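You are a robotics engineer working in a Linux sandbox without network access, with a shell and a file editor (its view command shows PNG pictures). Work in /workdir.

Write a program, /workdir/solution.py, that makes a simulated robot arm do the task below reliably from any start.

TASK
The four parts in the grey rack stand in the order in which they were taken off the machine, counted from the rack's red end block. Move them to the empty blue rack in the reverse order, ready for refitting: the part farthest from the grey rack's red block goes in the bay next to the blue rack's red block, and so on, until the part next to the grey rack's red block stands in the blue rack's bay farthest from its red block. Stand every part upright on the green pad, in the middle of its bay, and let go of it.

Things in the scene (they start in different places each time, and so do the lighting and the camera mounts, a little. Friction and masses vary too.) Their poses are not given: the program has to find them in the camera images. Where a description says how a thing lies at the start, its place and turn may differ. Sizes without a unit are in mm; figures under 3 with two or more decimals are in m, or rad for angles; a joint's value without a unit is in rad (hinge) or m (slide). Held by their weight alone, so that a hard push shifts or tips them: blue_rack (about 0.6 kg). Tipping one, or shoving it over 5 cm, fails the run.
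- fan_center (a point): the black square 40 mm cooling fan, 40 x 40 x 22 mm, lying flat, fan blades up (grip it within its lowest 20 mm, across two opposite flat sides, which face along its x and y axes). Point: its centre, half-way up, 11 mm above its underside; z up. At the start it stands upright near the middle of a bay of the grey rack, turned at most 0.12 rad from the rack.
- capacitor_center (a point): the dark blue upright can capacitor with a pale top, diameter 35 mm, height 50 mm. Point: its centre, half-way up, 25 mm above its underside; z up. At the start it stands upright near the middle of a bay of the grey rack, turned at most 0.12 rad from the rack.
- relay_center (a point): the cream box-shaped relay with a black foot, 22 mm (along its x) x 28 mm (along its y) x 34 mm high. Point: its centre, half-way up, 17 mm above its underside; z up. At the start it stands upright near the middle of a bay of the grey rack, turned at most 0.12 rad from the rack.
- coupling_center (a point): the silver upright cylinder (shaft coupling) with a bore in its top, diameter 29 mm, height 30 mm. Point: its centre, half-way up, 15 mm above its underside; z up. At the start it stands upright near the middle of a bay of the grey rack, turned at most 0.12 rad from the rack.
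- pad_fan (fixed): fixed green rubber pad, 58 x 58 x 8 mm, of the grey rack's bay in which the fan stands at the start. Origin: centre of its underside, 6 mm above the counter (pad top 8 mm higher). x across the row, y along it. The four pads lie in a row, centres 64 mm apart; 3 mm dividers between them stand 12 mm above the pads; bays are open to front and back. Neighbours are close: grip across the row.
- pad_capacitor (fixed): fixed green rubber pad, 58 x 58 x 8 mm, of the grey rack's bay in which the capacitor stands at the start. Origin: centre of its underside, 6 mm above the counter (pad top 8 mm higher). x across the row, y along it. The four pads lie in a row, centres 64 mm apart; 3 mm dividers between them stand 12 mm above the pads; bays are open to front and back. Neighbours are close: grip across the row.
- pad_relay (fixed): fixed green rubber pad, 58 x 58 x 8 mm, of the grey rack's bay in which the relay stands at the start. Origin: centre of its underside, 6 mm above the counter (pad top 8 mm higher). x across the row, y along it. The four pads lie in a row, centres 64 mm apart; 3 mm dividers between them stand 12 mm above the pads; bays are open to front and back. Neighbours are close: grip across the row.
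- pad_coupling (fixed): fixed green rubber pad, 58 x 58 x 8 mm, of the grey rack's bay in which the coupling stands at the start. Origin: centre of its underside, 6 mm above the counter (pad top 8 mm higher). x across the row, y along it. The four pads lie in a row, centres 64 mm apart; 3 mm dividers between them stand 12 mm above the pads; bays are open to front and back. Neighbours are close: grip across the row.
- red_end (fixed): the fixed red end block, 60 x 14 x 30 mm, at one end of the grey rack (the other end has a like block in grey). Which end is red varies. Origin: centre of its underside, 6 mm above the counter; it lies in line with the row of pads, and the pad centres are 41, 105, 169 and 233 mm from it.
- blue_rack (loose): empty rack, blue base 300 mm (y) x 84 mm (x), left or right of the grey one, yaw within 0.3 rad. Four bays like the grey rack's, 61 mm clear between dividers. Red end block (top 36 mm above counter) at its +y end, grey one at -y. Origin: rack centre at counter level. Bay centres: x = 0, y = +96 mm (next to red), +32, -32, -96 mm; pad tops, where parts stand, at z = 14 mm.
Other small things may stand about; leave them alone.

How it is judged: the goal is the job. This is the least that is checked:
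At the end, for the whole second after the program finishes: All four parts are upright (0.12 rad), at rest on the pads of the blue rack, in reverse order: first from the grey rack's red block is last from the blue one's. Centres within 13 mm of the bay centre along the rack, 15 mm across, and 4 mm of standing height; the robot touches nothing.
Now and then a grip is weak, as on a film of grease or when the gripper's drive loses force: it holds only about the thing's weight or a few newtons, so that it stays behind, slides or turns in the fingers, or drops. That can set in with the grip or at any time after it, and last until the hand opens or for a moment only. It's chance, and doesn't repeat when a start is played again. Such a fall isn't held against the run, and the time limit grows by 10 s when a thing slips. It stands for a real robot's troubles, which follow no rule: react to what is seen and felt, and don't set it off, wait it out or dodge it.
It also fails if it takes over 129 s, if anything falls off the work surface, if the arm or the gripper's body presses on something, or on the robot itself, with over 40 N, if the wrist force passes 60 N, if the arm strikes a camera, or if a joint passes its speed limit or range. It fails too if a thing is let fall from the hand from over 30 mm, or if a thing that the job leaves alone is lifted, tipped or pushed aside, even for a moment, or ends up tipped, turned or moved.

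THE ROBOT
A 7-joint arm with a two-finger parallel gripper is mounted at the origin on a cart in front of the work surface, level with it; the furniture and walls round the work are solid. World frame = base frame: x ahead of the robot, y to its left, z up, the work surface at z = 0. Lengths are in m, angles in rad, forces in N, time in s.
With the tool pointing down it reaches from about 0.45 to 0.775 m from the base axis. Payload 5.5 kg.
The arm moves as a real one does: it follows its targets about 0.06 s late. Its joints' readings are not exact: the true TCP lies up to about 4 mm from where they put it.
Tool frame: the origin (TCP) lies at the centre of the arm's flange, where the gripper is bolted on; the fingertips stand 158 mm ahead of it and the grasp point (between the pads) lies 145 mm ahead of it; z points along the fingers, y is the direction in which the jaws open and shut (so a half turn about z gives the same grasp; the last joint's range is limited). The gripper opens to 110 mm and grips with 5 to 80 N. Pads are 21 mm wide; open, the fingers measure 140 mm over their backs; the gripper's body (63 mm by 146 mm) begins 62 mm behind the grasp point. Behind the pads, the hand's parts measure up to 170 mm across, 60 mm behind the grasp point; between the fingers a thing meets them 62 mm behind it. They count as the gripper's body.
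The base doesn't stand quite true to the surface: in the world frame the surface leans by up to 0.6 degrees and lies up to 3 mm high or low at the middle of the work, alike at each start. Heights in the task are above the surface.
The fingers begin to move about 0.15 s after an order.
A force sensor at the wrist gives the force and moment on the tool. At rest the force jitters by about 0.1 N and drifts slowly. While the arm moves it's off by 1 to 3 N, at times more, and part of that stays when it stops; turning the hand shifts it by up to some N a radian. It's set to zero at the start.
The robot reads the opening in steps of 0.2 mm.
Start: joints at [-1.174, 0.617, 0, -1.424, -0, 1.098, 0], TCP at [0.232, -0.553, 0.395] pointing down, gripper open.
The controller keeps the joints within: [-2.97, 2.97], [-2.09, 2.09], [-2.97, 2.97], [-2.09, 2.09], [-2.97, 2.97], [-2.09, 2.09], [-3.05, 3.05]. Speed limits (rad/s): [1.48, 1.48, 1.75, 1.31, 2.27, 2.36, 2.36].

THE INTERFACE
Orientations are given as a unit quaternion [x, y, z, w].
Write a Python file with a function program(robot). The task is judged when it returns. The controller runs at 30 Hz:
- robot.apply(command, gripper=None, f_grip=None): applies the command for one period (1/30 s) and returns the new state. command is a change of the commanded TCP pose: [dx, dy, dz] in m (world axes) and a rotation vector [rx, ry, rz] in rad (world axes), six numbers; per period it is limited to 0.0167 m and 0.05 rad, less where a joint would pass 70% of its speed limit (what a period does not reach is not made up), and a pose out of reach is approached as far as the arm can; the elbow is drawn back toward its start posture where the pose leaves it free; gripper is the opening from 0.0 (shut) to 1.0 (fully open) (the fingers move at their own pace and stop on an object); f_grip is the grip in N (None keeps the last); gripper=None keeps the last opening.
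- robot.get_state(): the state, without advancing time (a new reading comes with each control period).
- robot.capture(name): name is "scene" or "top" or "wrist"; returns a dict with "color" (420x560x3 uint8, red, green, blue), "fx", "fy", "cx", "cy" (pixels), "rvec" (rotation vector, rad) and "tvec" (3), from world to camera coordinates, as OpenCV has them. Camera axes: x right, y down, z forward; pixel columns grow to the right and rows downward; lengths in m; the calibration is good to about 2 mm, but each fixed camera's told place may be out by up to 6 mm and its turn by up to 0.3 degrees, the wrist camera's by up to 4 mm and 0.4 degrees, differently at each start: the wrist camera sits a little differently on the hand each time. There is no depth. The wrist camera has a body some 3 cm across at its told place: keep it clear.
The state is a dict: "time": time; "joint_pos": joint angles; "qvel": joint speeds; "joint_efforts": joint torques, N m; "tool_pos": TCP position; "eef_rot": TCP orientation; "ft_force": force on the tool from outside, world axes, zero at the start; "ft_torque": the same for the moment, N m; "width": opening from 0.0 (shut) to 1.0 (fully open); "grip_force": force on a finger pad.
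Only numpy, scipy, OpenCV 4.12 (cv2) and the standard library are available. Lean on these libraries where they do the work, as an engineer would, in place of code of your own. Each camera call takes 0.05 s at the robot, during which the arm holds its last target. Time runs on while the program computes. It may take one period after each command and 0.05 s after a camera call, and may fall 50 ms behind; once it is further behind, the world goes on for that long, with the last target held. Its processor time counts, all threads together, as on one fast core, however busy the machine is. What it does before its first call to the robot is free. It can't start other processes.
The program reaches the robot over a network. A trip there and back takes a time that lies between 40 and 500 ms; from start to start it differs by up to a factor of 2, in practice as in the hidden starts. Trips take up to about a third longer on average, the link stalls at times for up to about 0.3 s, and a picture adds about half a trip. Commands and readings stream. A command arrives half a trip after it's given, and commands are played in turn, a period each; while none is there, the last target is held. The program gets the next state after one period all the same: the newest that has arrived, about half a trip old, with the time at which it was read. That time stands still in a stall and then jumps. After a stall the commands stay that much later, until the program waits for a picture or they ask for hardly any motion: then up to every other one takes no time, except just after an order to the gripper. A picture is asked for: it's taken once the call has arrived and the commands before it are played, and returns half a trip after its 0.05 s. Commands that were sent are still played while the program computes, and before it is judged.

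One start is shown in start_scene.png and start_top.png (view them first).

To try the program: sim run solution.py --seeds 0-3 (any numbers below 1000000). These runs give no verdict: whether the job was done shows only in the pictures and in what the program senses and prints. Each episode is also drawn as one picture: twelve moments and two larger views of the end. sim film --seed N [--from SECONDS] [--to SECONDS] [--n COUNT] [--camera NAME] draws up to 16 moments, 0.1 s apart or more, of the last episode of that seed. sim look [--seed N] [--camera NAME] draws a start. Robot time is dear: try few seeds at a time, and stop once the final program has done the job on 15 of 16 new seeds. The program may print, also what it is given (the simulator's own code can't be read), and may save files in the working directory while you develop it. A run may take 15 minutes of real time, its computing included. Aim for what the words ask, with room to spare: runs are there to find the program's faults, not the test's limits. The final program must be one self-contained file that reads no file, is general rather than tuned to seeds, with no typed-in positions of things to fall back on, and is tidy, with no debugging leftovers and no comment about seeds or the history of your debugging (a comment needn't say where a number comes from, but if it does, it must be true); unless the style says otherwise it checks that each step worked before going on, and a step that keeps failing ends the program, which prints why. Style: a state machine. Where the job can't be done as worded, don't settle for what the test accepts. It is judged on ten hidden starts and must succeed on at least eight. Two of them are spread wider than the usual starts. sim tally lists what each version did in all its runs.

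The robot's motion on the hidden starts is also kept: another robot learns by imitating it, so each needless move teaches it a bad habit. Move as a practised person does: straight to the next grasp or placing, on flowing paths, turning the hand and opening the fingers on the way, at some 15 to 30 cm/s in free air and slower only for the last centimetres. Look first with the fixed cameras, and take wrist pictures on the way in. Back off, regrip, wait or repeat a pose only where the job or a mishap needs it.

View /workdir/start_scene.png

View /workdir/start_top.png

```bash
cd /workdir; ls -la; sim --help; sim run --help; sim look --help; sim film --help; nproc; python3 -V
```

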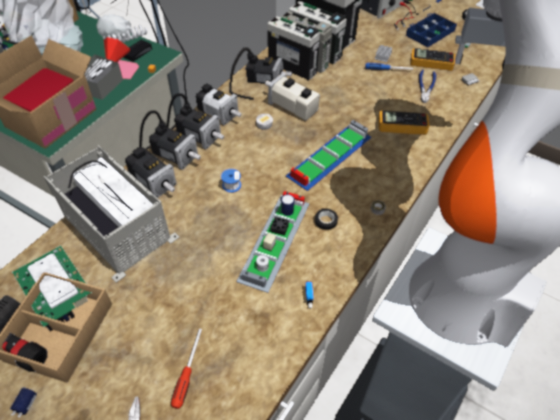

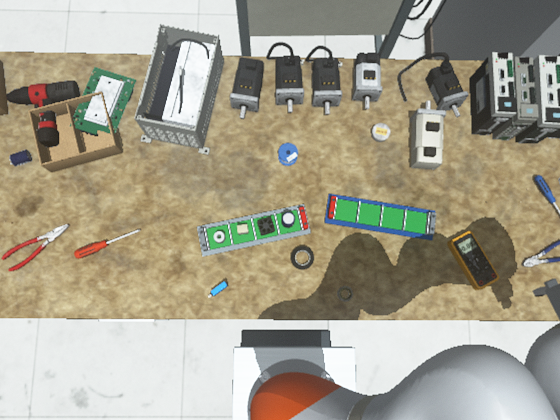

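```text
total 696
drwxr-xr-x  3 agent agent   4096 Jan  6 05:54 .
drwxr-xr-x 23 root  root    4096 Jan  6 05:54 ..
drwxr-xr-x  2 agent agent   4096 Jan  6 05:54 pics
-rw-r--r--  1 agent agent 328327 Jan  1  1970 start_scene.png
-rw-r--r--  1 agent agent 368368 Jan  1  1970 start_top.png
usage: sim [-h] {run,look,film,tally} ...

positional arguments:
  {run,look,film,tally}

options:
  -h, --help            show this help message and exit
usage: sim run [-h] [--seeds SEEDS] [--film] program

positional arguments:
  program

options:
  -h, --help     show this help message and exit
  --seeds SEEDS
  --film
usage: sim look [-h] [--seed SEED] [--camera CAMERA]

options:
  -h, --help       show this help message and exit
  --seed SEED
  --camera CAMERA
usage: sim film [-h] [--seed SEED] [--from START] [--to STOP] [--n N]
                [--camera CAMERA]

options:
  -h, --help       show this help message and exit
  --seed SEED
  --from START
  --to STOP
  --n N
  --camera CAMERA
4
Python 3.13.15
```

```bash
cd /workdir; for s in 1 2 3 4 5 6; do sim look --seed $s --camera top; done; sim look --seed 1 --camera wrist; sim look --seed 1; ls -la pics; python3 -c "import cv2,scipy,numpy;print(cv2.__version__,scipy.__version__,numpy.__version__)"; sim tally
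```

```text
picture: /workdir/pics/look_1.png
picture: /workdir/pics/look_2.png
picture: /workdir/pics/look_3.png
picture: /workdir/pics/look_4.png
picture: /workdir/pics/look_5.png
picture: /workdir/pics/look_6.png
picture: /workdir/pics/look_7.png
picture: /workdir/pics/look_8.png
total 2960
drwxr-xr-x 2 agent agent   4096 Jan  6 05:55 .
drwxr-xr-x 3 agent agent   4096 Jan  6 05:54 ..
-rw-r--r-- 1 agent agent 383447 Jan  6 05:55 look_1.png
-rw-r--r-- 1 agent agent 382941 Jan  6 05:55 look_2.png
-rw-r--r-- 1 agent agent 382880 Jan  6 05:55 look_3.png
-rw-r--r-- 1 agent agent 394718 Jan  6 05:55 look_4.png
-rw-r--r-- 1 agent agent 391121 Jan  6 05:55 look_5.png
-rw-r--r-- 1 agent agent 379262 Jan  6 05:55 look_6.png
-rw-r--r-- 1 agent agent 361644 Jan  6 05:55 look_7.png
-rw-r--r-- 1 agent agent 330736 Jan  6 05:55 look_8.png
4.12.0 1.16.1 2.3.5
no runs yet
```

```bash
cd /workdir; python3 -c "
import cv2,numpy as np
im=[cv2.imread(f'pics/look_{i}.png') for i in range(1,9)]
print([i.shape for i in im])
cv2.imwrite('m.png',np.vstack([np.hstack(im[0:3]),np.hstack(im[3:6]),np.hstack([im[6],im[7],im[7]*0])]))"
```

View /workdir/m.png

```text
[(420, 560, 3), (420, 560, 3), (420, 560, 3), (420, 560, 3), (420, 560, 3), (420, 560, 3), (420, 560, 3), (420, 560, 3)]
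```

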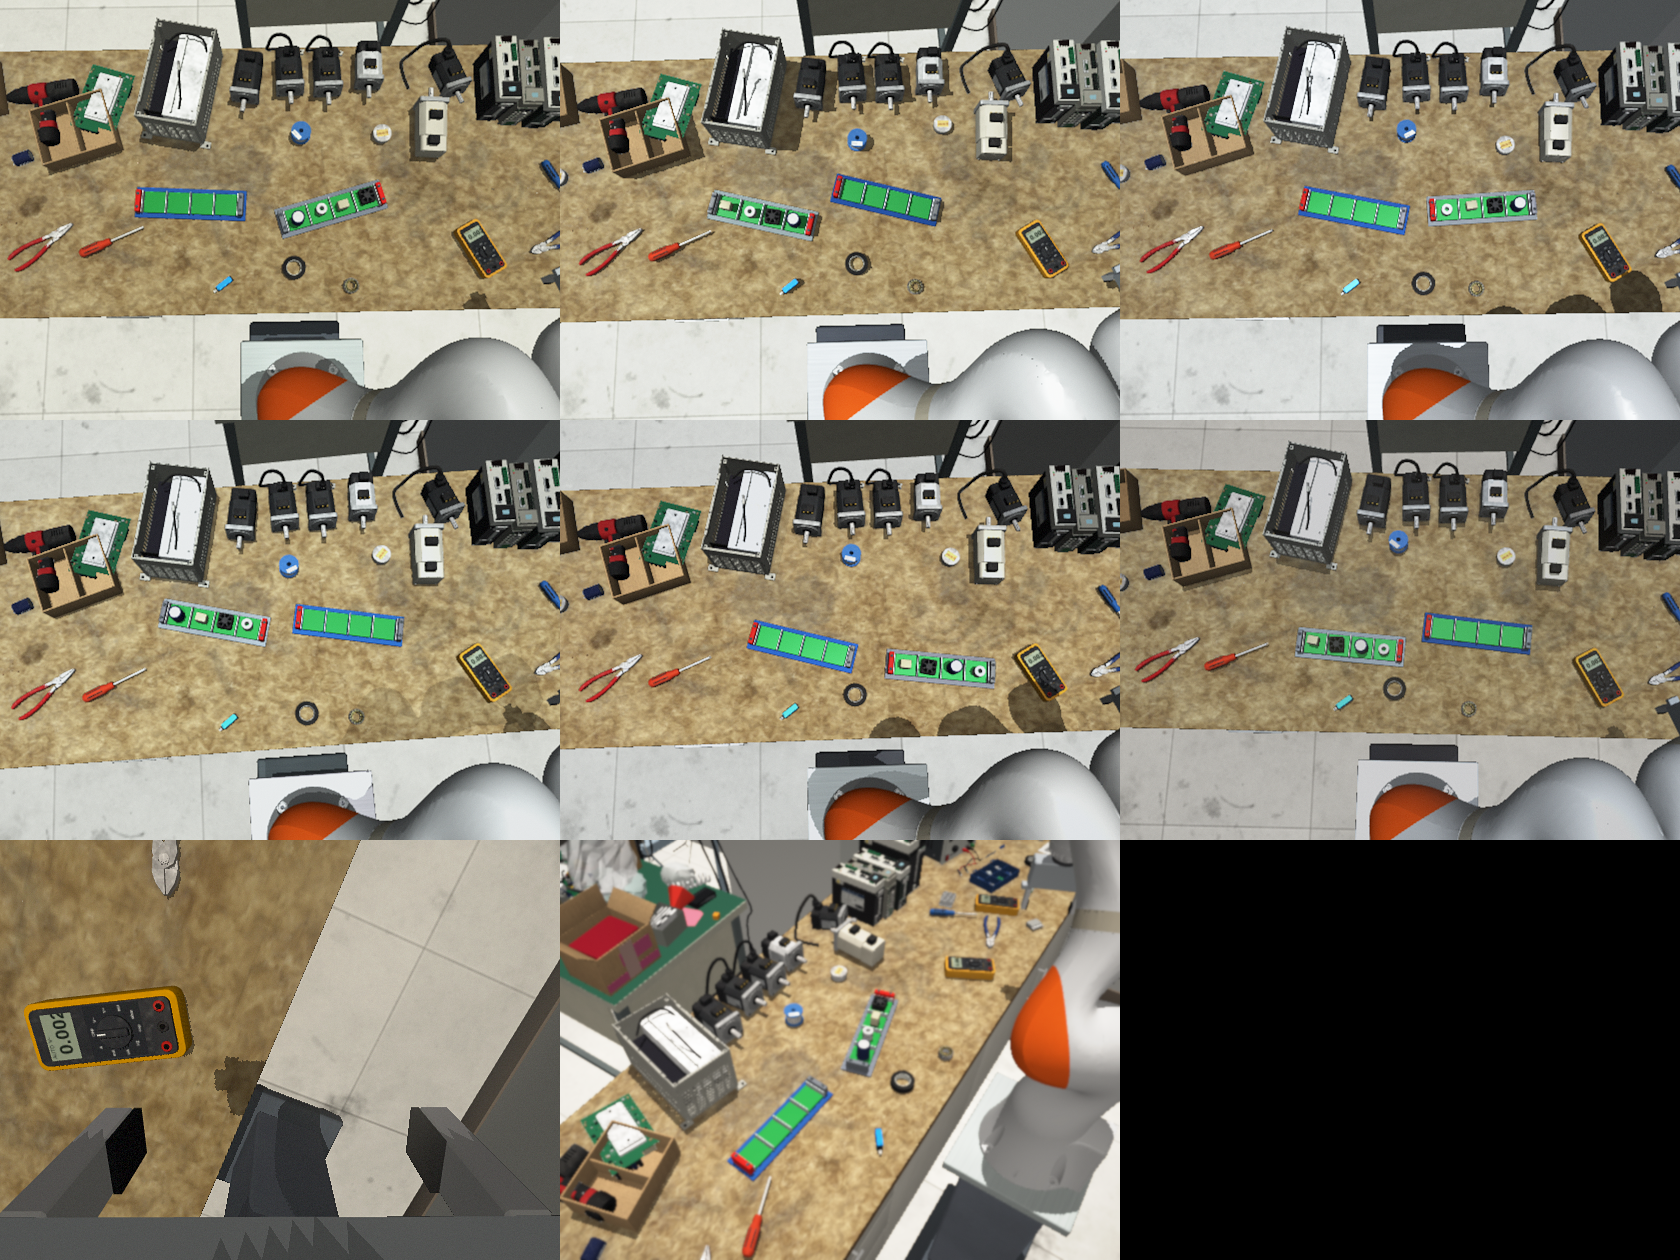

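```bash
cd /workdir; mkdir -p d; cat > probe.py <<'E'
import numpy as np, pickle, time, cv2
from scipy.spatial.transform import Rotation as R
def program(robot):
    s=robot.get_state(); print(s)
    out={'s':s}
    for n in ['top','scene','wrist']:
        c=robot.capture(n); out[n]=c
        Rm=cv2.Rodrigues(np.array(c['rvec']))[0]
        print(n,{k:v for k,v in c.items() if k!='color'}, -Rm.T@c['tvec'], robot.get_state()['time'])
    Rt=R.from_quat(s['eef_rot']).as_matrix()
    print(Rt, Rt.T@(-Rm.T@c['tvec']-s['tool_pos']), Rt.T@Rm.T)
    pickle.dump(out,open('d/p_%d.pkl'%(time.time()*1000),'wb'))
    for i in range(45):
        s=robot.apply([0.005*(i<15),0,0,0,0,0],gripper=0.5)
        print(i,round(s['time'],3),np.round(s['tool_pos'],4),round(s['width'],3),np.round(s['ft_force'],2))
E
sim run probe.py --seeds 1
```

```text
seed 1: ran (3.44 s)
  peaks (forces smoothed over 0.04 s; joint_speed as a share of its limit): {'wrist_N': 3.82, 'joint_speed': 0.21}
  printed:
    {'time': 0.0, 'joint_pos': array([-1.17399890e+00,  6.17302788e-01,  1.15035282e-06, -1.42440363e+00,
            1.57954401e-06,  1.09830181e+00, -2.48832255e-06]), 'qvel': array([-6.13803749e-04,  2.86169362e-05,  7.72913691e-04,  6.43893050e-04,
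            4.66676024e-04,  8.47012558e-04,  3.53964453e-04]), 'joint_efforts': array([-3.03068287e-01, -5.98774772e+01, -6.33308879e-01,  2.48899076e+01,
           -6.54686253e-01, -2.39265514e-02,  8.84737262e-03]), 'tool_pos': array([ 0.23179321, -0.55317317,  0.39500708]), 'eef_rot': array([ 5.53863942e-01,  8.32606814e-01, -4.37916523e-04,  6.60174866e-04]), 'ft_force': array([0., 0., 0.]), 'ft_torque': array([ 0.00326163, -0.00746247,  0.00220785]), 'grip_force': 0.0, 'width': 1.0}
    top {'fx': 500.3721074595424, 'fy': 500.3721074595424, 'cx': 283.8589430051896, 'cy': 211.95956163881257, 'rvec': array([ 2.10794713, -2.14923713,  0.18439722]), 'tvec': array([0.0558211 , 0.477262  , 1.27707967])} [0.24828507 0.0456184  1.34093288] 0.1333
    scene {'fx': 521.4302645031668, 'fy': 521.4302645031668, 'cx': 274.3956315393533, 'cy': 212.67437394506737, 'rvec': array([ 0.80728148, -2.65993406,  0.944167  ]), 'tvec': array([0.46933775, 0.21142875, 1.23700961])} [0.03392177 0.76953253 1.09628547] 0.3417
    wrist {'fx': 367.94090117597045, 'fy': 367.94090117597045, 'cx': 277.48752990800006, 'cy': 209.587716513388, 'rvec': array([-0.60152462,  2.99103793,  0.44938659]), 'tvec': array([0.0025549 , 0.53599331, 0.55675624])} [ 0.26327682 -0.62249088  0.37478433] 0.5417
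    [[-3.86468597e-01  9.22302362e-01  6.14239841e-04]
     [ 9.22301205e-01  3.86469085e-01 -1.46051867e-03]
     [-1.58442453e-03  2.06954492e-06 -9.99998745e-01]] [-0.07606719  0.00224822  0.0203433 ] [[ 1.31160794e-06  9.55431803e-01  2.95211907e-01]
     [-9.99999665e-01 -2.40378646e-04  7.82410889e-04]
     [ 8.18502885e-04 -2.95211809e-01  9.55431482e-01]]
    0 0.575 [ 0.2318 -0.5532  0.395 ] 1.0 [ 0.04 -0.06  0.11]
    1 0.608 [ 0.2318 -0.5532  0.395 ] 1.0 [-0.01  0.05 -0.28]
    2 0.642 [ 0.2318 -0.5532  0.395 ] 1.0 [-0.02  0.07  0.04]
    3 0.675 [ 0.2326 -0.5532  0.395 ] 1.0 [-6.39  0.09 -0.42]
    4 0.7 [ 0.2345 -0.5533  0.395 ] 1.0 [-4.22 -0.23 -1.15]
    5 0.742 [ 0.2398 -0.5533  0.3951] 1.0 [-1.31  0.81 -1.27]
    6 0.767 [ 0.2435 -0.5533  0.3951] 1.0 [-0.04  0.94 -0.55]
    7 0.808 [ 0.2499 -0.5533  0.3951] 0.973 [ 0.14 -0.08  0.28]
    8 0.842 [ 0.255  -0.5532  0.395 ] 0.896 [-0.34  0.21  0.37]
    9 0.867 [ 0.2587 -0.5532  0.395 ] 0.819 [-0.25  0.42 -0.88]
    10 0.9 [ 0.2638 -0.5532  0.395 ] 0.708 [-0.02  0.57  0.01]
    11 0.942 [ 0.2701 -0.5532  0.395 ] 0.588 [-0.52  0.85 -0.23]
    12 0.975 [ 0.2751 -0.5532  0.395 ] 0.543 [ 0.95 -0.17 -0.36]
    13 1.017 [ 0.2808 -0.5532  0.395 ] 0.518 [-0.29 -0.55  0.64]
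    14 1.025 [ 0.2819 -0.5532  0.395 ] 0.516 [-1.22  0.01 -0.03]
    15 1.05 [ 0.2853 -0.5532  0.395 ] 0.509 [-1.75 -0.23  0.94]
    16 1.108 [ 0.2938 -0.5532  0.395 ] 0.502 [-1.07  0.53 -0.59]
    17 1.142 [ 0.2988 -0.5532  0.395 ] 0.502 [-1.31  0.24 -1.19]
    18 1.183 [ 0.3043 -0.5531  0.395 ] 0.5 [ 4.98  0.17 -0.59]
    19 1.208 [ 0.3062 -0.553   0.395 ] 0.5 [ 4.52  0.62 -0.7 ]
    20 1.242 [ 0.307  -0.553   0.3949] 0.5 [ 1.49  0.32 -0.05]
    21 1.275 [ 0.3071 -0.5531  0.3949] 0.5 [0.3  0.25 0.21]
    22 1.317 [ 0.307  -0.5531  0.395 ] 0.5 [-0.07  0.11  0.37]
    23 1.342 [ 0.3069 -0.5531  0.395 ] 0.5 [0.06 0.08 0.43]
    24 1.375 [ 0.3069 -0.5532  0.395 ] 0.5 [-0.07  0.3   0.31]
    25 1.4 [ 0.3068 -0.5532  0.395 ] 0.5 [-0.04  0.08  0.35]
    26 1.433 [ 0.3068 -0.5532  0.395 ] 0.5 [0.31 0.26 0.05]
    27 1.467 [ 0.3068 -0.5532  0.395 ] 0.5 [0.08 0.27 0.21]
    28 1.467 [ 0.3068 -0.5532  0.395 ] 0.5 [0.08 0.27 0.21]
    29 1.542 [ 0.3068 -0.5532  0.395 ] 0.5 [0.1  0.18 0.27]
    30 1.575 [ 0.3068 -0.5532  0.395 ] 0.5 [0.11 0.14 0.15]
    31 1.608 [ 0.3068 -0.5532  0.395 ] 0.5 [-0.06  0.05  0.15]
    32 1.642 [ 0.3068 -0.5532  0.395 ] 0.5 [0.11 0.25 0.21]
    33 1.675 [ 0.3068 -0.5532  0.395 ] 0.5 [-0.14  0.14  0.07]
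    34 1.708 [ 0.3068 -0.5532  0.395 ] 0.5 [0.02 0.1  0.11]
    35 1.742 [ 0.3068 -0.5532  0.395 ] 0.5 [-0.07 -0.    0.22]
    36 1.775 [ 0.3068 -0.5532  0.395 ] 0.5 [0.   0.2  0.24]
    37 1.808 [ 0.3068 -0.5532  0.395 ] 0.5 [0.02 0.19 0.23]
    38 1.842 [ 0.3068 -0.5532  0.395 ] 0.5 [0.01 0.14 0.26]
    39 1.875 [ 0.3068 -0.5532  0.395 ] 0.5 [0.2  0.1  0.19]
    40 1.908 [ 0.3068 -0.5532  0.395 ] 0.5 [0.12 0.08 0.36]
    41 1.942 [ 0.3068 -0.5532  0.395 ] 0.5 [0.17 0.09 0.28]
    42 1.975 [ 0.3068 -0.5532  0.395 ] 0.5 [ 0.01 -0.02  0.26]
    43 2.008 [ 0.3068 -0.5532  0.395 ] 0.5 [ 0.17 -0.01  0.03]
    44 2.042 [ 0.3068 -0.5532  0.395 ] 0.5 [-0.02  0.22  0.31]
seed 1 drawn, picture: /workdir/pics/film_1_1.png
1 run
```

```bash
cd /workdir; cat > probe.py <<'E'
import numpy as np, pickle, time, cv2
from scipy.spatial.transform import Rotation as R
def cam(c):
    return cv2.Rodrigues(np.array(c['rvec']))[0], np.array(c['tvec']), np.array([[c['fx'],0,c['cx']],[0,c['fy'],c['cy']],[0,0,1]])
def racks(c):
    Rm,t,K=cam(c)
    A=np.array([[0,.002,.3],[.002,0,-.6],[0,0,1]])
    H=K@np.c_[Rm[:,0],Rm[:,1],Rm[:,2]*.014+t]@A
    im=cv2.warpPerspective(c['color'],H,(600,280),flags=cv2.WARP_INVERSE_MAP|cv2.INTER_LINEAR).astype(int)
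    g=((im[...,1]-np.maximum(im[...,0],im[...,2]))>0.25*im[...,1]+5).astype(np.uint8)
    m=cv2.morphologyEx(g,cv2.MORPH_CLOSE,np.ones((9,9),np.uint8))
    out=[]
    for k in cv2.findContours(m,cv2.RETR_EXTERNAL,cv2.CHAIN_APPROX_NONE)[0]:
        (u,v),(w,h),a=cv2.minAreaRect(k)
        if w<h: w,h,a=h,w,a-90
        if 110<w<140 and 22<h<38:
            out.append((g[int(v)-8:int(v)+8,int(u)-40:int(u)+40].mean(),.3+.002*v,-.6+.002*u,-np.radians(a)))
    return sorted(out)
def program(robot):
    s=robot.get_state(); log=[]
    def snap(n,tag):
        c=robot.capture(n); log.append((tag,c,robot.get_state())); return c
    top=snap('top','top'); snap('scene','scene'); snap('wrist','w0')
    rk=racks(top); print(rk)
    st={'p':np.array(s['tool_pos']),'r':R.from_quat(s['eef_rot'])}
    def go(p,yaw,g,T):
        r=R.from_matrix(np.array([[-np.sin(yaw),np.cos(yaw),0],[np.cos(yaw),np.sin(yaw),0],[0,0,-1]]).T)
        dp=p-st['p']; dr=(r*st['r'].inv()).as_rotvec(); n=int(T*30)
        u=np.linspace(0,1,n+1); u=np.diff(3*u**2-2*u**3)
        for k in u: s=robot.apply(np.r_[dp*k,dr*k],gripper=g)
        for k in range(10): s=robot.apply(np.zeros(6))
        st['p']=p; st['r']=r
    def at(k,dy,z): return np.array([k[1]-np.sin(k[3])*dy,k[2]+np.cos(k[3])*dy,z])
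    G,B=rk
    for tag,k,dy,z,g,T in [('look',G,-.04,.35,.7,4),('g0',G,-.096,.25,.7,1),('g1',G,-.032,.25,.5,.6),('g2',G,.032,.25,.3,.6),('g3',G,.096,.25,0,.6),('b0',B,-.096,.25,1,2.5),('b3',B,.096,.25,.7,1.2)]:
        go(at(k,dy,z),k[3],g,T); snap('wrist',tag); s=robot.get_state()
        print(tag,np.round(s['joint_pos'],3),np.round(s['tool_pos']-st['p'],4),np.round(s['ft_force'],1),s['width'])
    pickle.dump(log,open('d/q_%d.pkl'%(time.time()*1000),'wb'))
E
sim run probe.py --seeds 1-3; ls d
```

```text
seed 1: ran (16.26 s, 0.15 s of it while the program computed)
  peaks (forces smoothed over 0.04 s; joint_speed as a share of its limit): {'wrist_N': 2.09, 'joint_speed': 0.37}
  printed:
    [(np.float64(0.5546875), 0.49202308654785154, -0.08108465576171875, np.float64(0.26625205998370743)), (np.float64(0.86640625), 0.5124953918457031, 0.2999168701171876, np.float64(-0.05549850445065074))]
    look [-0.273  0.51   0.052 -1.738 -0.032  0.894  1.097] [0. 0. 0.] [-0.   0.1  0.2] 0.6990950226244343
    g0 [-0.342  0.726  0.024 -1.685 -0.024  0.73   0.999] [0. 0. 0.] [-0.4  0.3 -0.1] 0.6990950226244343
    g1 [-0.233  0.675  0.017 -1.79  -0.017  0.676  1.098] [-0. -0.  0.] [-0.3 -0.1 -0.2] 0.5
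    g2 [-0.113  0.635  0.012 -1.872 -0.012  0.635  1.211] [ 0. -0.  0.] [-0.2 -0.  -0.1] 0.3009049773755656
    g3 [ 0.018  0.607  0.009 -1.93  -0.009  0.605  1.337] [-0. -0.  0.] [-0.2  0.   0. ] 0.004524886877828055
    b0 [ 0.417  0.728 -0.047 -1.682  0.047  0.732  1.973] [ 0. -0.  0.] [-0.4  0.1 -0. ] 1.0
    b3 [ 0.67   0.913 -0.029 -1.304  0.029  0.925  2.261] [ 0. -0.  0.] [-0.5 -0.2 -0.3] 0.6990950226244343
seed 2: ran (16.03 s)
  peaks (forces smoothed over 0.04 s; joint_speed as a share of its limit): {'wrist_N': 2.03, 'joint_speed': 0.46}
  printed:
    [(np.float64(0.37421875), 0.503058837890625, 0.2792353515625, np.float64(-0.24497867926188402)), (np.float64(0.81171875), 0.5355735321044922, -0.06479467773437497, np.float64(-0.2726097911645399))]
    look [ 0.37   0.573  0.115 -1.636 -0.077  0.937  2.328] [-0. -0. -0.] [-0.  -0.5 -0.1] 0.6990950226244343
    g0 [ 0.325  0.678  0.059 -1.785 -0.059  0.68   2.233] [-0. -0.  0.] [-0.  -0.7 -0.3] 0.6990950226244343
    g1 [ 0.434  0.74   0.042 -1.658 -0.042  0.745  2.312] [-0. -0.  0.] [-0.4 -0.2 -0.2] 0.5
    g2 [ 0.526  0.813  0.03  -1.508 -0.029  0.821  2.382] [-0. -0. -0.] [-0.1 -0.5 -0.2] 0.3009049773755656
    g3 [ 0.604  0.899  0.02  -1.332 -0.02   0.911  2.444] [-0. -0. -0.] [-0.2 -0.4 -0.1] 0.004524886877828055
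    b0 [-0.306  0.707  0.009 -1.725 -0.009  0.71   1.551] [-0. -0.  0.] [-0.3 -0.6  0.2] 1.0
    b3 [ 0.047  0.753  0.003 -1.631 -0.003  0.758  1.895] [-0.  0.  0.] [-0.1 -0.2  0. ] 0.6990950226244343
seed 3: ran (15.88 s)
  peaks (forces smoothed over 0.04 s; joint_speed as a share of its limit): {'wrist_N': 2.39, 'joint_speed': 0.33}
  printed:
    [(np.float64(0.5125), 0.5088603515625, -0.16220700073242184, np.float64(0.049958372046850934)), (np.float64(0.85), 0.5079969482421876, 0.19107617187500003, np.float64(-0.20464180889078498))]
    look [-0.384  0.572  0.01  -1.634 -0.006  0.936  1.149] [-0. -0.  0.] [-0.2 -0.1 -0.4] 0.6990950226244343
    g0 [-0.468  0.774  0.003 -1.588 -0.003  0.78   1.057] [-0.  0.  0.] [ 0.   0.1 -0.2] 0.6990950226244343
    g1 [-3.640e-01  7.270e-01  1.000e-03 -1.684e+00 -1.000e-03  7.310e-01
      1.158e+00] [-0.  0. -0.] [ 0.  -0.3 -0.6] 0.5
    g2 [-0.251  0.692 -0.    -1.756  0.     0.694  1.269] [-0.  0. -0.] [-0.  -0.5 -0.3] 0.3009049773755656
    g3 [-1.300e-01  6.680e-01 -1.000e-03 -1.804e+00  1.000e-03  6.690e-01
      1.389e+00] [-0. -0.  0.] [ 0.  -0.3 -0.2] 0.004524886877828055
    b0 [ 0.231  0.653 -0.045 -1.836  0.045  0.653  1.935] [-0. -0. -0.] [-0.1 -0.5 -0.4] 1.0
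    b3 [ 0.515  0.816 -0.029 -1.501  0.029  0.824  2.251] [-0.  0. -0.] [ 0.  -0.4 -0.4] 0.6990950226244343
seed 1 drawn, picture: /workdir/pics/film_4_1.png
seed 2 drawn, picture: /workdir/pics/film_4_2.png
seed 3 drawn, picture: /workdir/pics/film_4_3.png
3 run
p_1799214955951.pkl
q_1799215103665.pkl
q_1799215106684.pkl
q_1799215107346.pkl
```

```bash
cd /workdir; python3 -c "
import cv2,numpy as np,pickle,glob
for j,f in enumerate(sorted(glob.glob('d/q_*'))):
    L=pickle.load(open(f,'rb'))
    im=[c['color'][...,::-1] for t,c,s in L]
    im=im[2:]+[im[0]]
    cv2.imwrite(f'm{j}.png',np.vstack([np.hstack(im[0:3]),np.hstack(im[3:6]),np.hstack(im[6:9])]))"
```

View /workdir/m0.png

View /workdir/m1.png

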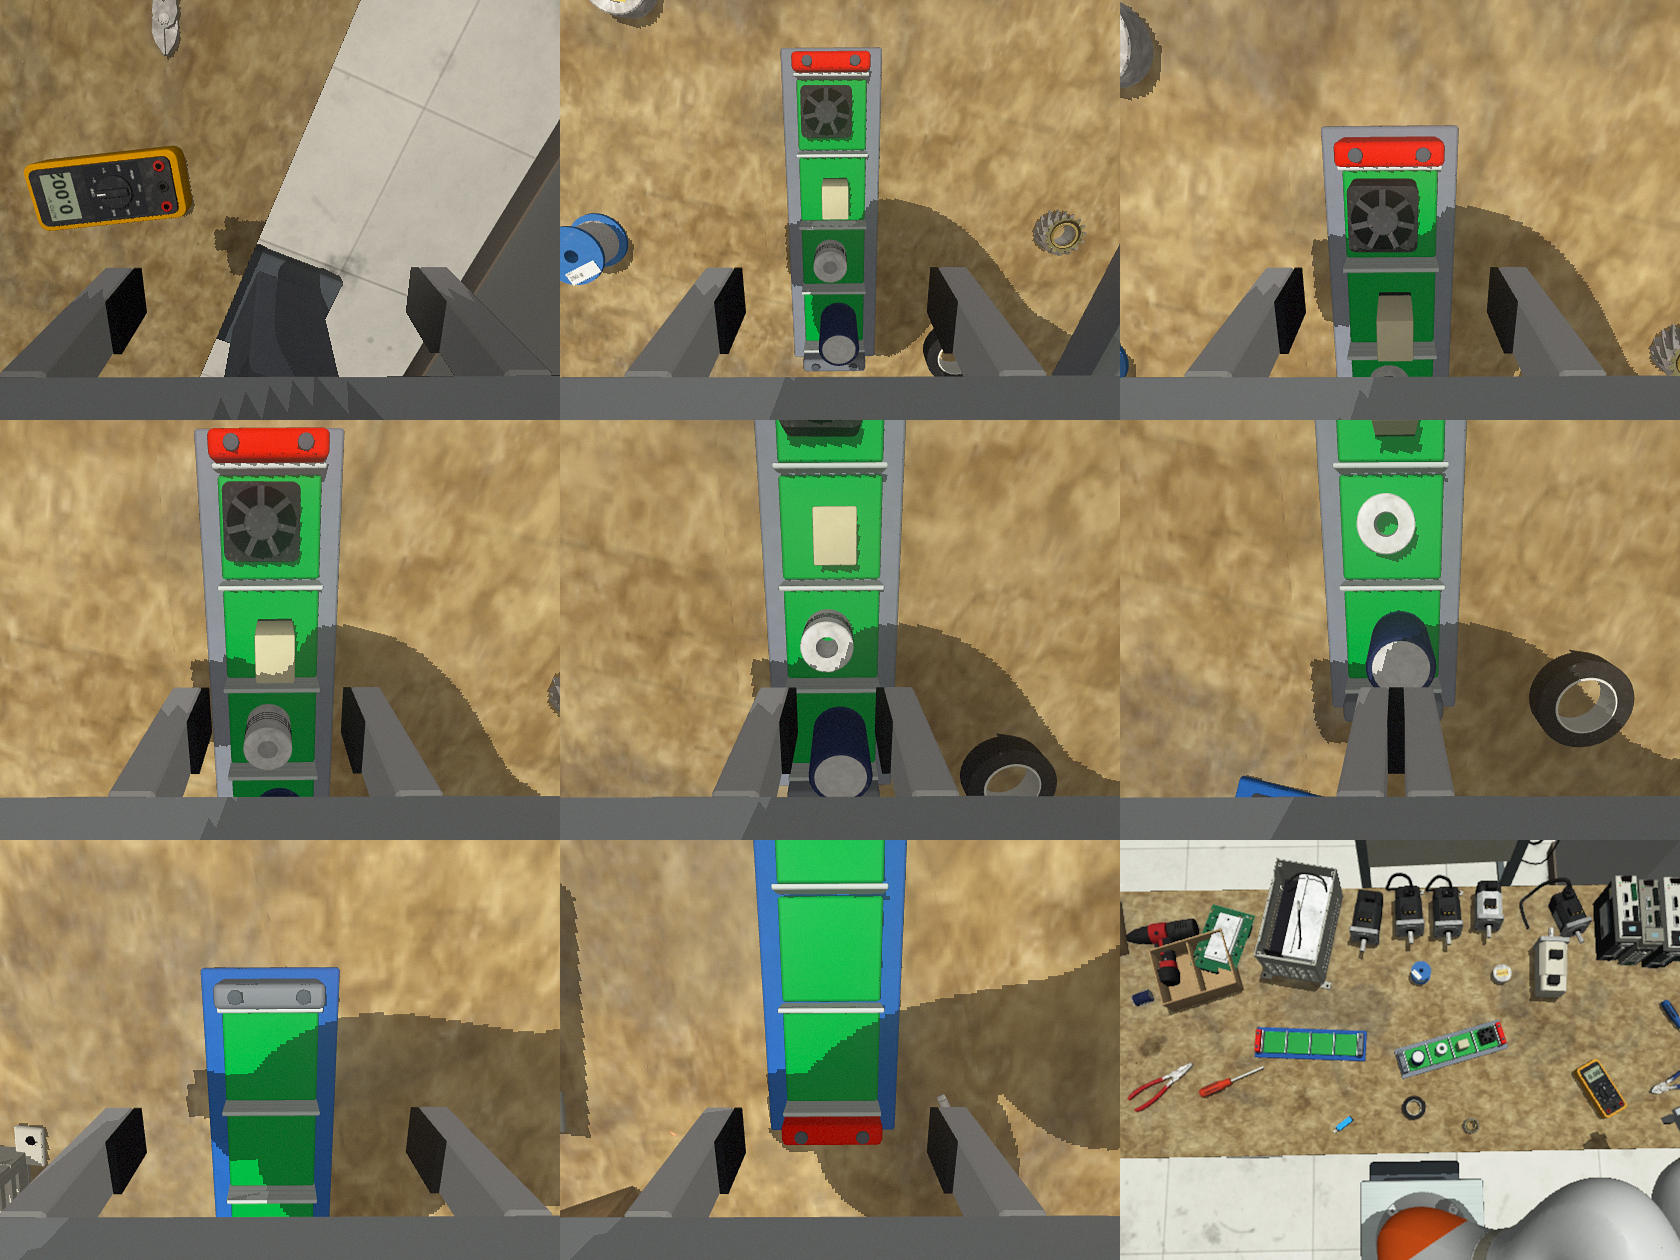

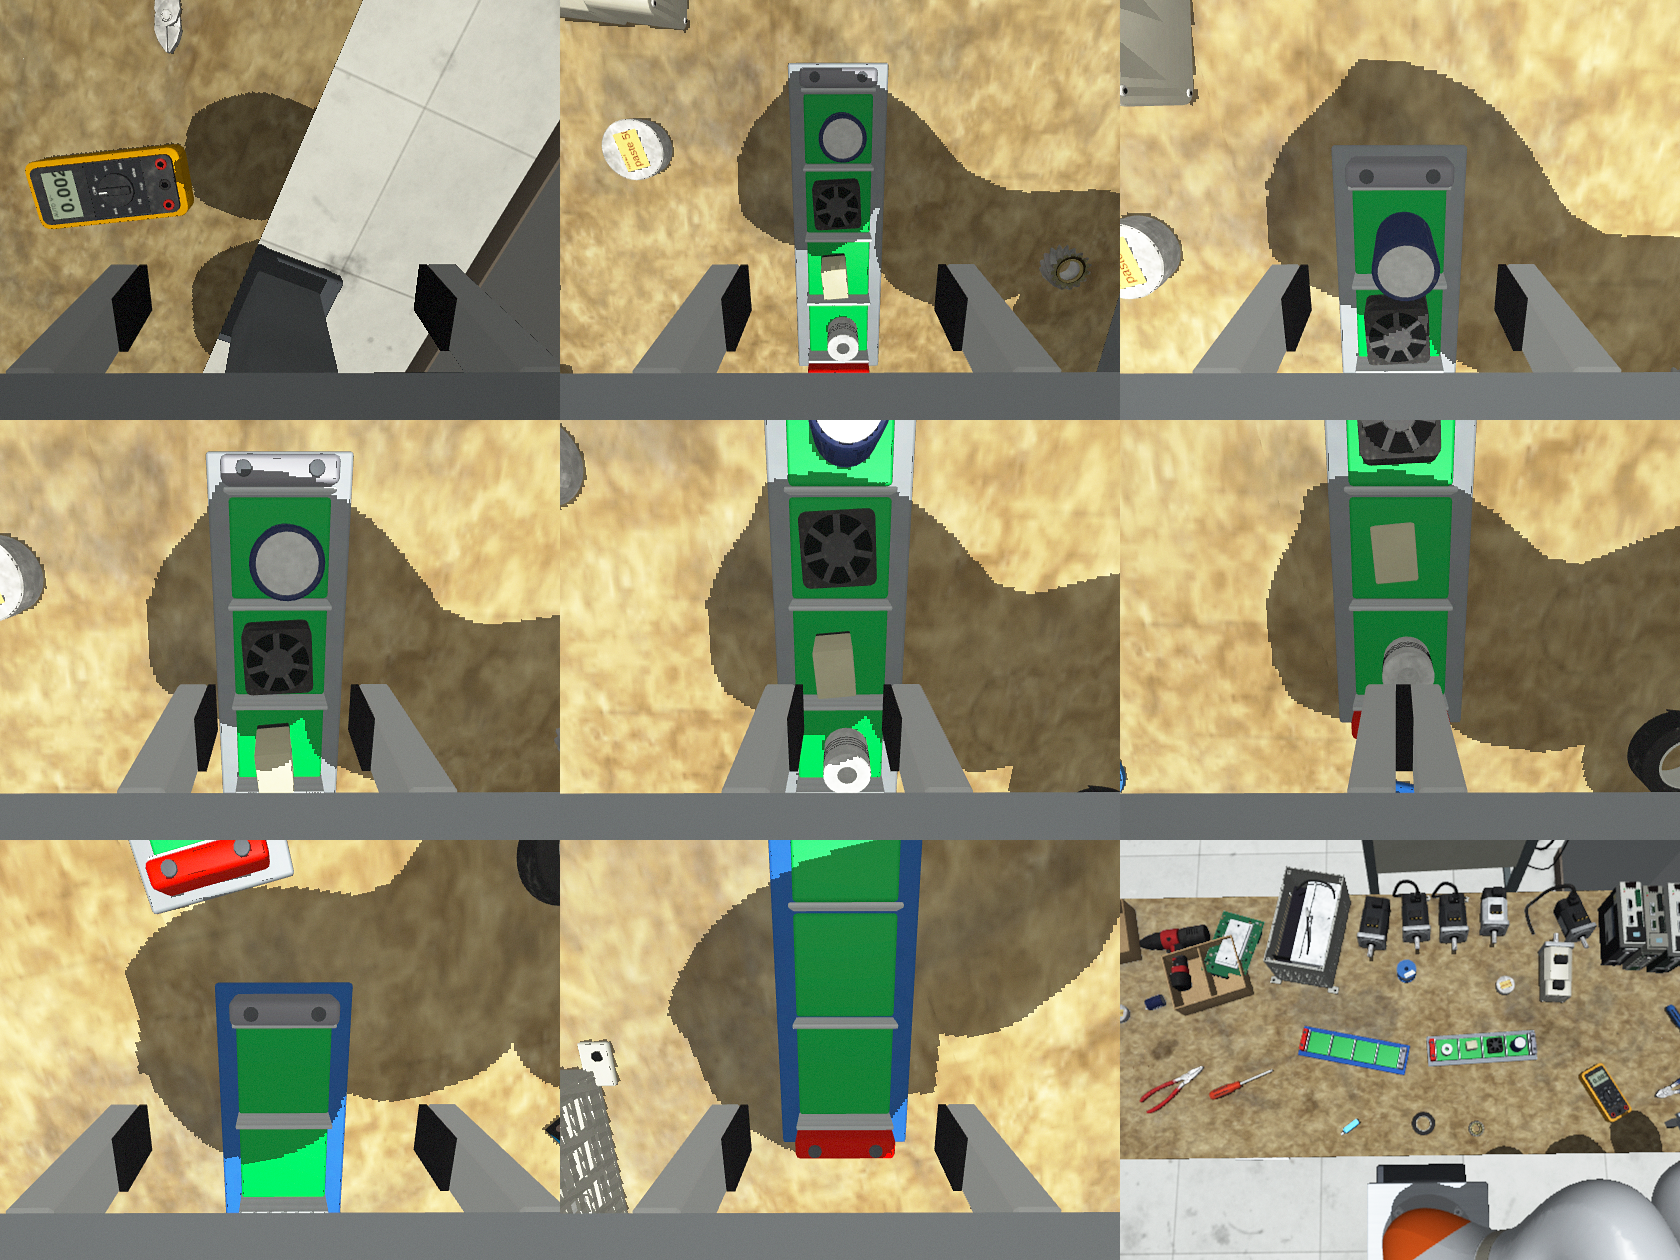

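```bash
cd /workdir; cat > a.py <<'E'
import cv2,numpy as np,pickle,glob
from scipy.spatial.transform import Rotation as R
np.set_printoptions(precision=4,suppress=True,linewidth=150)
ims=[]
for j,f in enumerate(sorted(glob.glob('d/q_*'))):
    L=pickle.load(open(f,'rb'))
    for t,c,s in L[2:]:
        Rm=cv2.Rodrigues(np.array(c['rvec']))[0]; Rt=R.from_quat(s['eef_rot']).as_matrix()
        print(t,np.array([c['fx'],c['cx'],c['cy']]),Rt.T@(-Rm.T@c['tvec']-s['tool_pos']),R.from_matrix(Rt.T@Rm.T).as_rotvec())
        if t in('w0','g1'):
            im=cv2.resize(c['color'][240:400,40:520,::-1],None,fx=3,fy=3,interpolation=cv2.INTER_NEAREST)
            im=(255*(im/255.)**.6).astype(np.uint8)
            for x in(-.0105,.0105):
              for y in(-1,1):
                for z in(.158,.132):
                    p=Rm@(Rt@[x,y*.055*s['width'],z]+s['tool_pos'])+c['tvec']
                    u=c['fx']*p[0]/p[2]+c['cx'];v=c['fy']*p[1]/p[2]+c['cy']
                    cv2.circle(im,(int((u-40+.5)*3),int((v-240+.5)*3)),2,(0,0,255),-1)
            if t=='w0': ims.append(im)
cv2.imwrite('m.png',np.vstack(ims))
E
python3 a.py
```

View /workdir/m.png

```text
w0 [367.9409 277.4875 209.5877] [-0.0761  0.0023  0.0203] [-0.2359  0.2346 -1.5581]
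look [367.9409 277.4875 209.5877] [-0.0761  0.0022  0.0204] [-0.2358  0.2346 -1.5581]
g0 [367.9409 277.4875 209.5877] [-0.0761  0.0022  0.0204] [-0.2359  0.2346 -1.5581]
g1 [367.9409 277.4875 209.5877] [-0.0761  0.0023  0.0203] [-0.2359  0.2346 -1.5581]
g2 [367.9409 277.4875 209.5877] [-0.0761  0.0022  0.0204] [-0.2359  0.2346 -1.5581]
g3 [367.9409 277.4875 209.5877] [-0.0761  0.0023  0.0203] [-0.2358  0.2346 -1.5581]
b0 [367.9409 277.4875 209.5877] [-0.076   0.0022  0.0203] [-0.2359  0.2346 -1.5581]
b3 [367.9409 277.4875 209.5877] [-0.076   0.0022  0.0203] [-0.2359  0.2346 -1.5581]
w0 [367.9409 277.4875 209.5877] [-0.0761  0.0022  0.0203] [-0.2359  0.2346 -1.5581]
look [367.9409 277.4875 209.5877] [-0.0761  0.0022  0.0203] [-0.2359  0.2346 -1.5581]
g0 [367.9409 277.4875 209.5877] [-0.0761  0.0023  0.0204] [-0.2359  0.2346 -1.5581]
g1 [367.9409 277.4875 209.5877] [-0.0761  0.0022  0.0203] [-0.2359  0.2346 -1.5581]
g2 [367.9409 277.4875 209.5877] [-0.0761  0.0023  0.0203] [-0.2359  0.2346 -1.5581]
g3 [367.9409 277.4875 209.5877] [-0.0761  0.0023  0.0203] [-0.2359  0.2346 -1.5581]
b0 [367.9409 277.4875 209.5877] [-0.0761  0.0023  0.0203] [-0.2359  0.2346 -1.5581]
b3 [367.9409 277.4875 209.5877] [-0.0761  0.0023  0.0203] [-0.2359  0.2346 -1.5581]
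w0 [367.9409 277.4875 209.5877] [-0.0761  0.0023  0.0204] [-0.2359  0.2346 -1.5581]
look [367.9409 277.4875 209.5877] [-0.0761  0.0023  0.0203] [-0.2359  0.2346 -1.5581]
g0 [367.9409 277.4875 209.5877] [-0.0761  0.0023  0.0203] [-0.2358  0.2346 -1.5581]
g1 [367.9409 277.4875 209.5877] [-0.0761  0.0023  0.0203] [-0.2359  0.2346 -1.5581]
g2 [367.9409 277.4875 209.5877] [-0.0761  0.0023  0.0203] [-0.2359  0.2346 -1.5581]
g3 [367.9409 277.4875 209.5877] [-0.0761  0.0023  0.0203] [-0.2359  0.2346 -1.5581]
b0 [367.9409 277.4875 209.5877] [-0.0761  0.0023  0.0203] [-0.2359  0.2346 -1.5581]
b3 [367.9409 277.4875 209.5877] [-0.0761  0.0023  0.0204] [-0.2358  0.2346 -1.5581]
```

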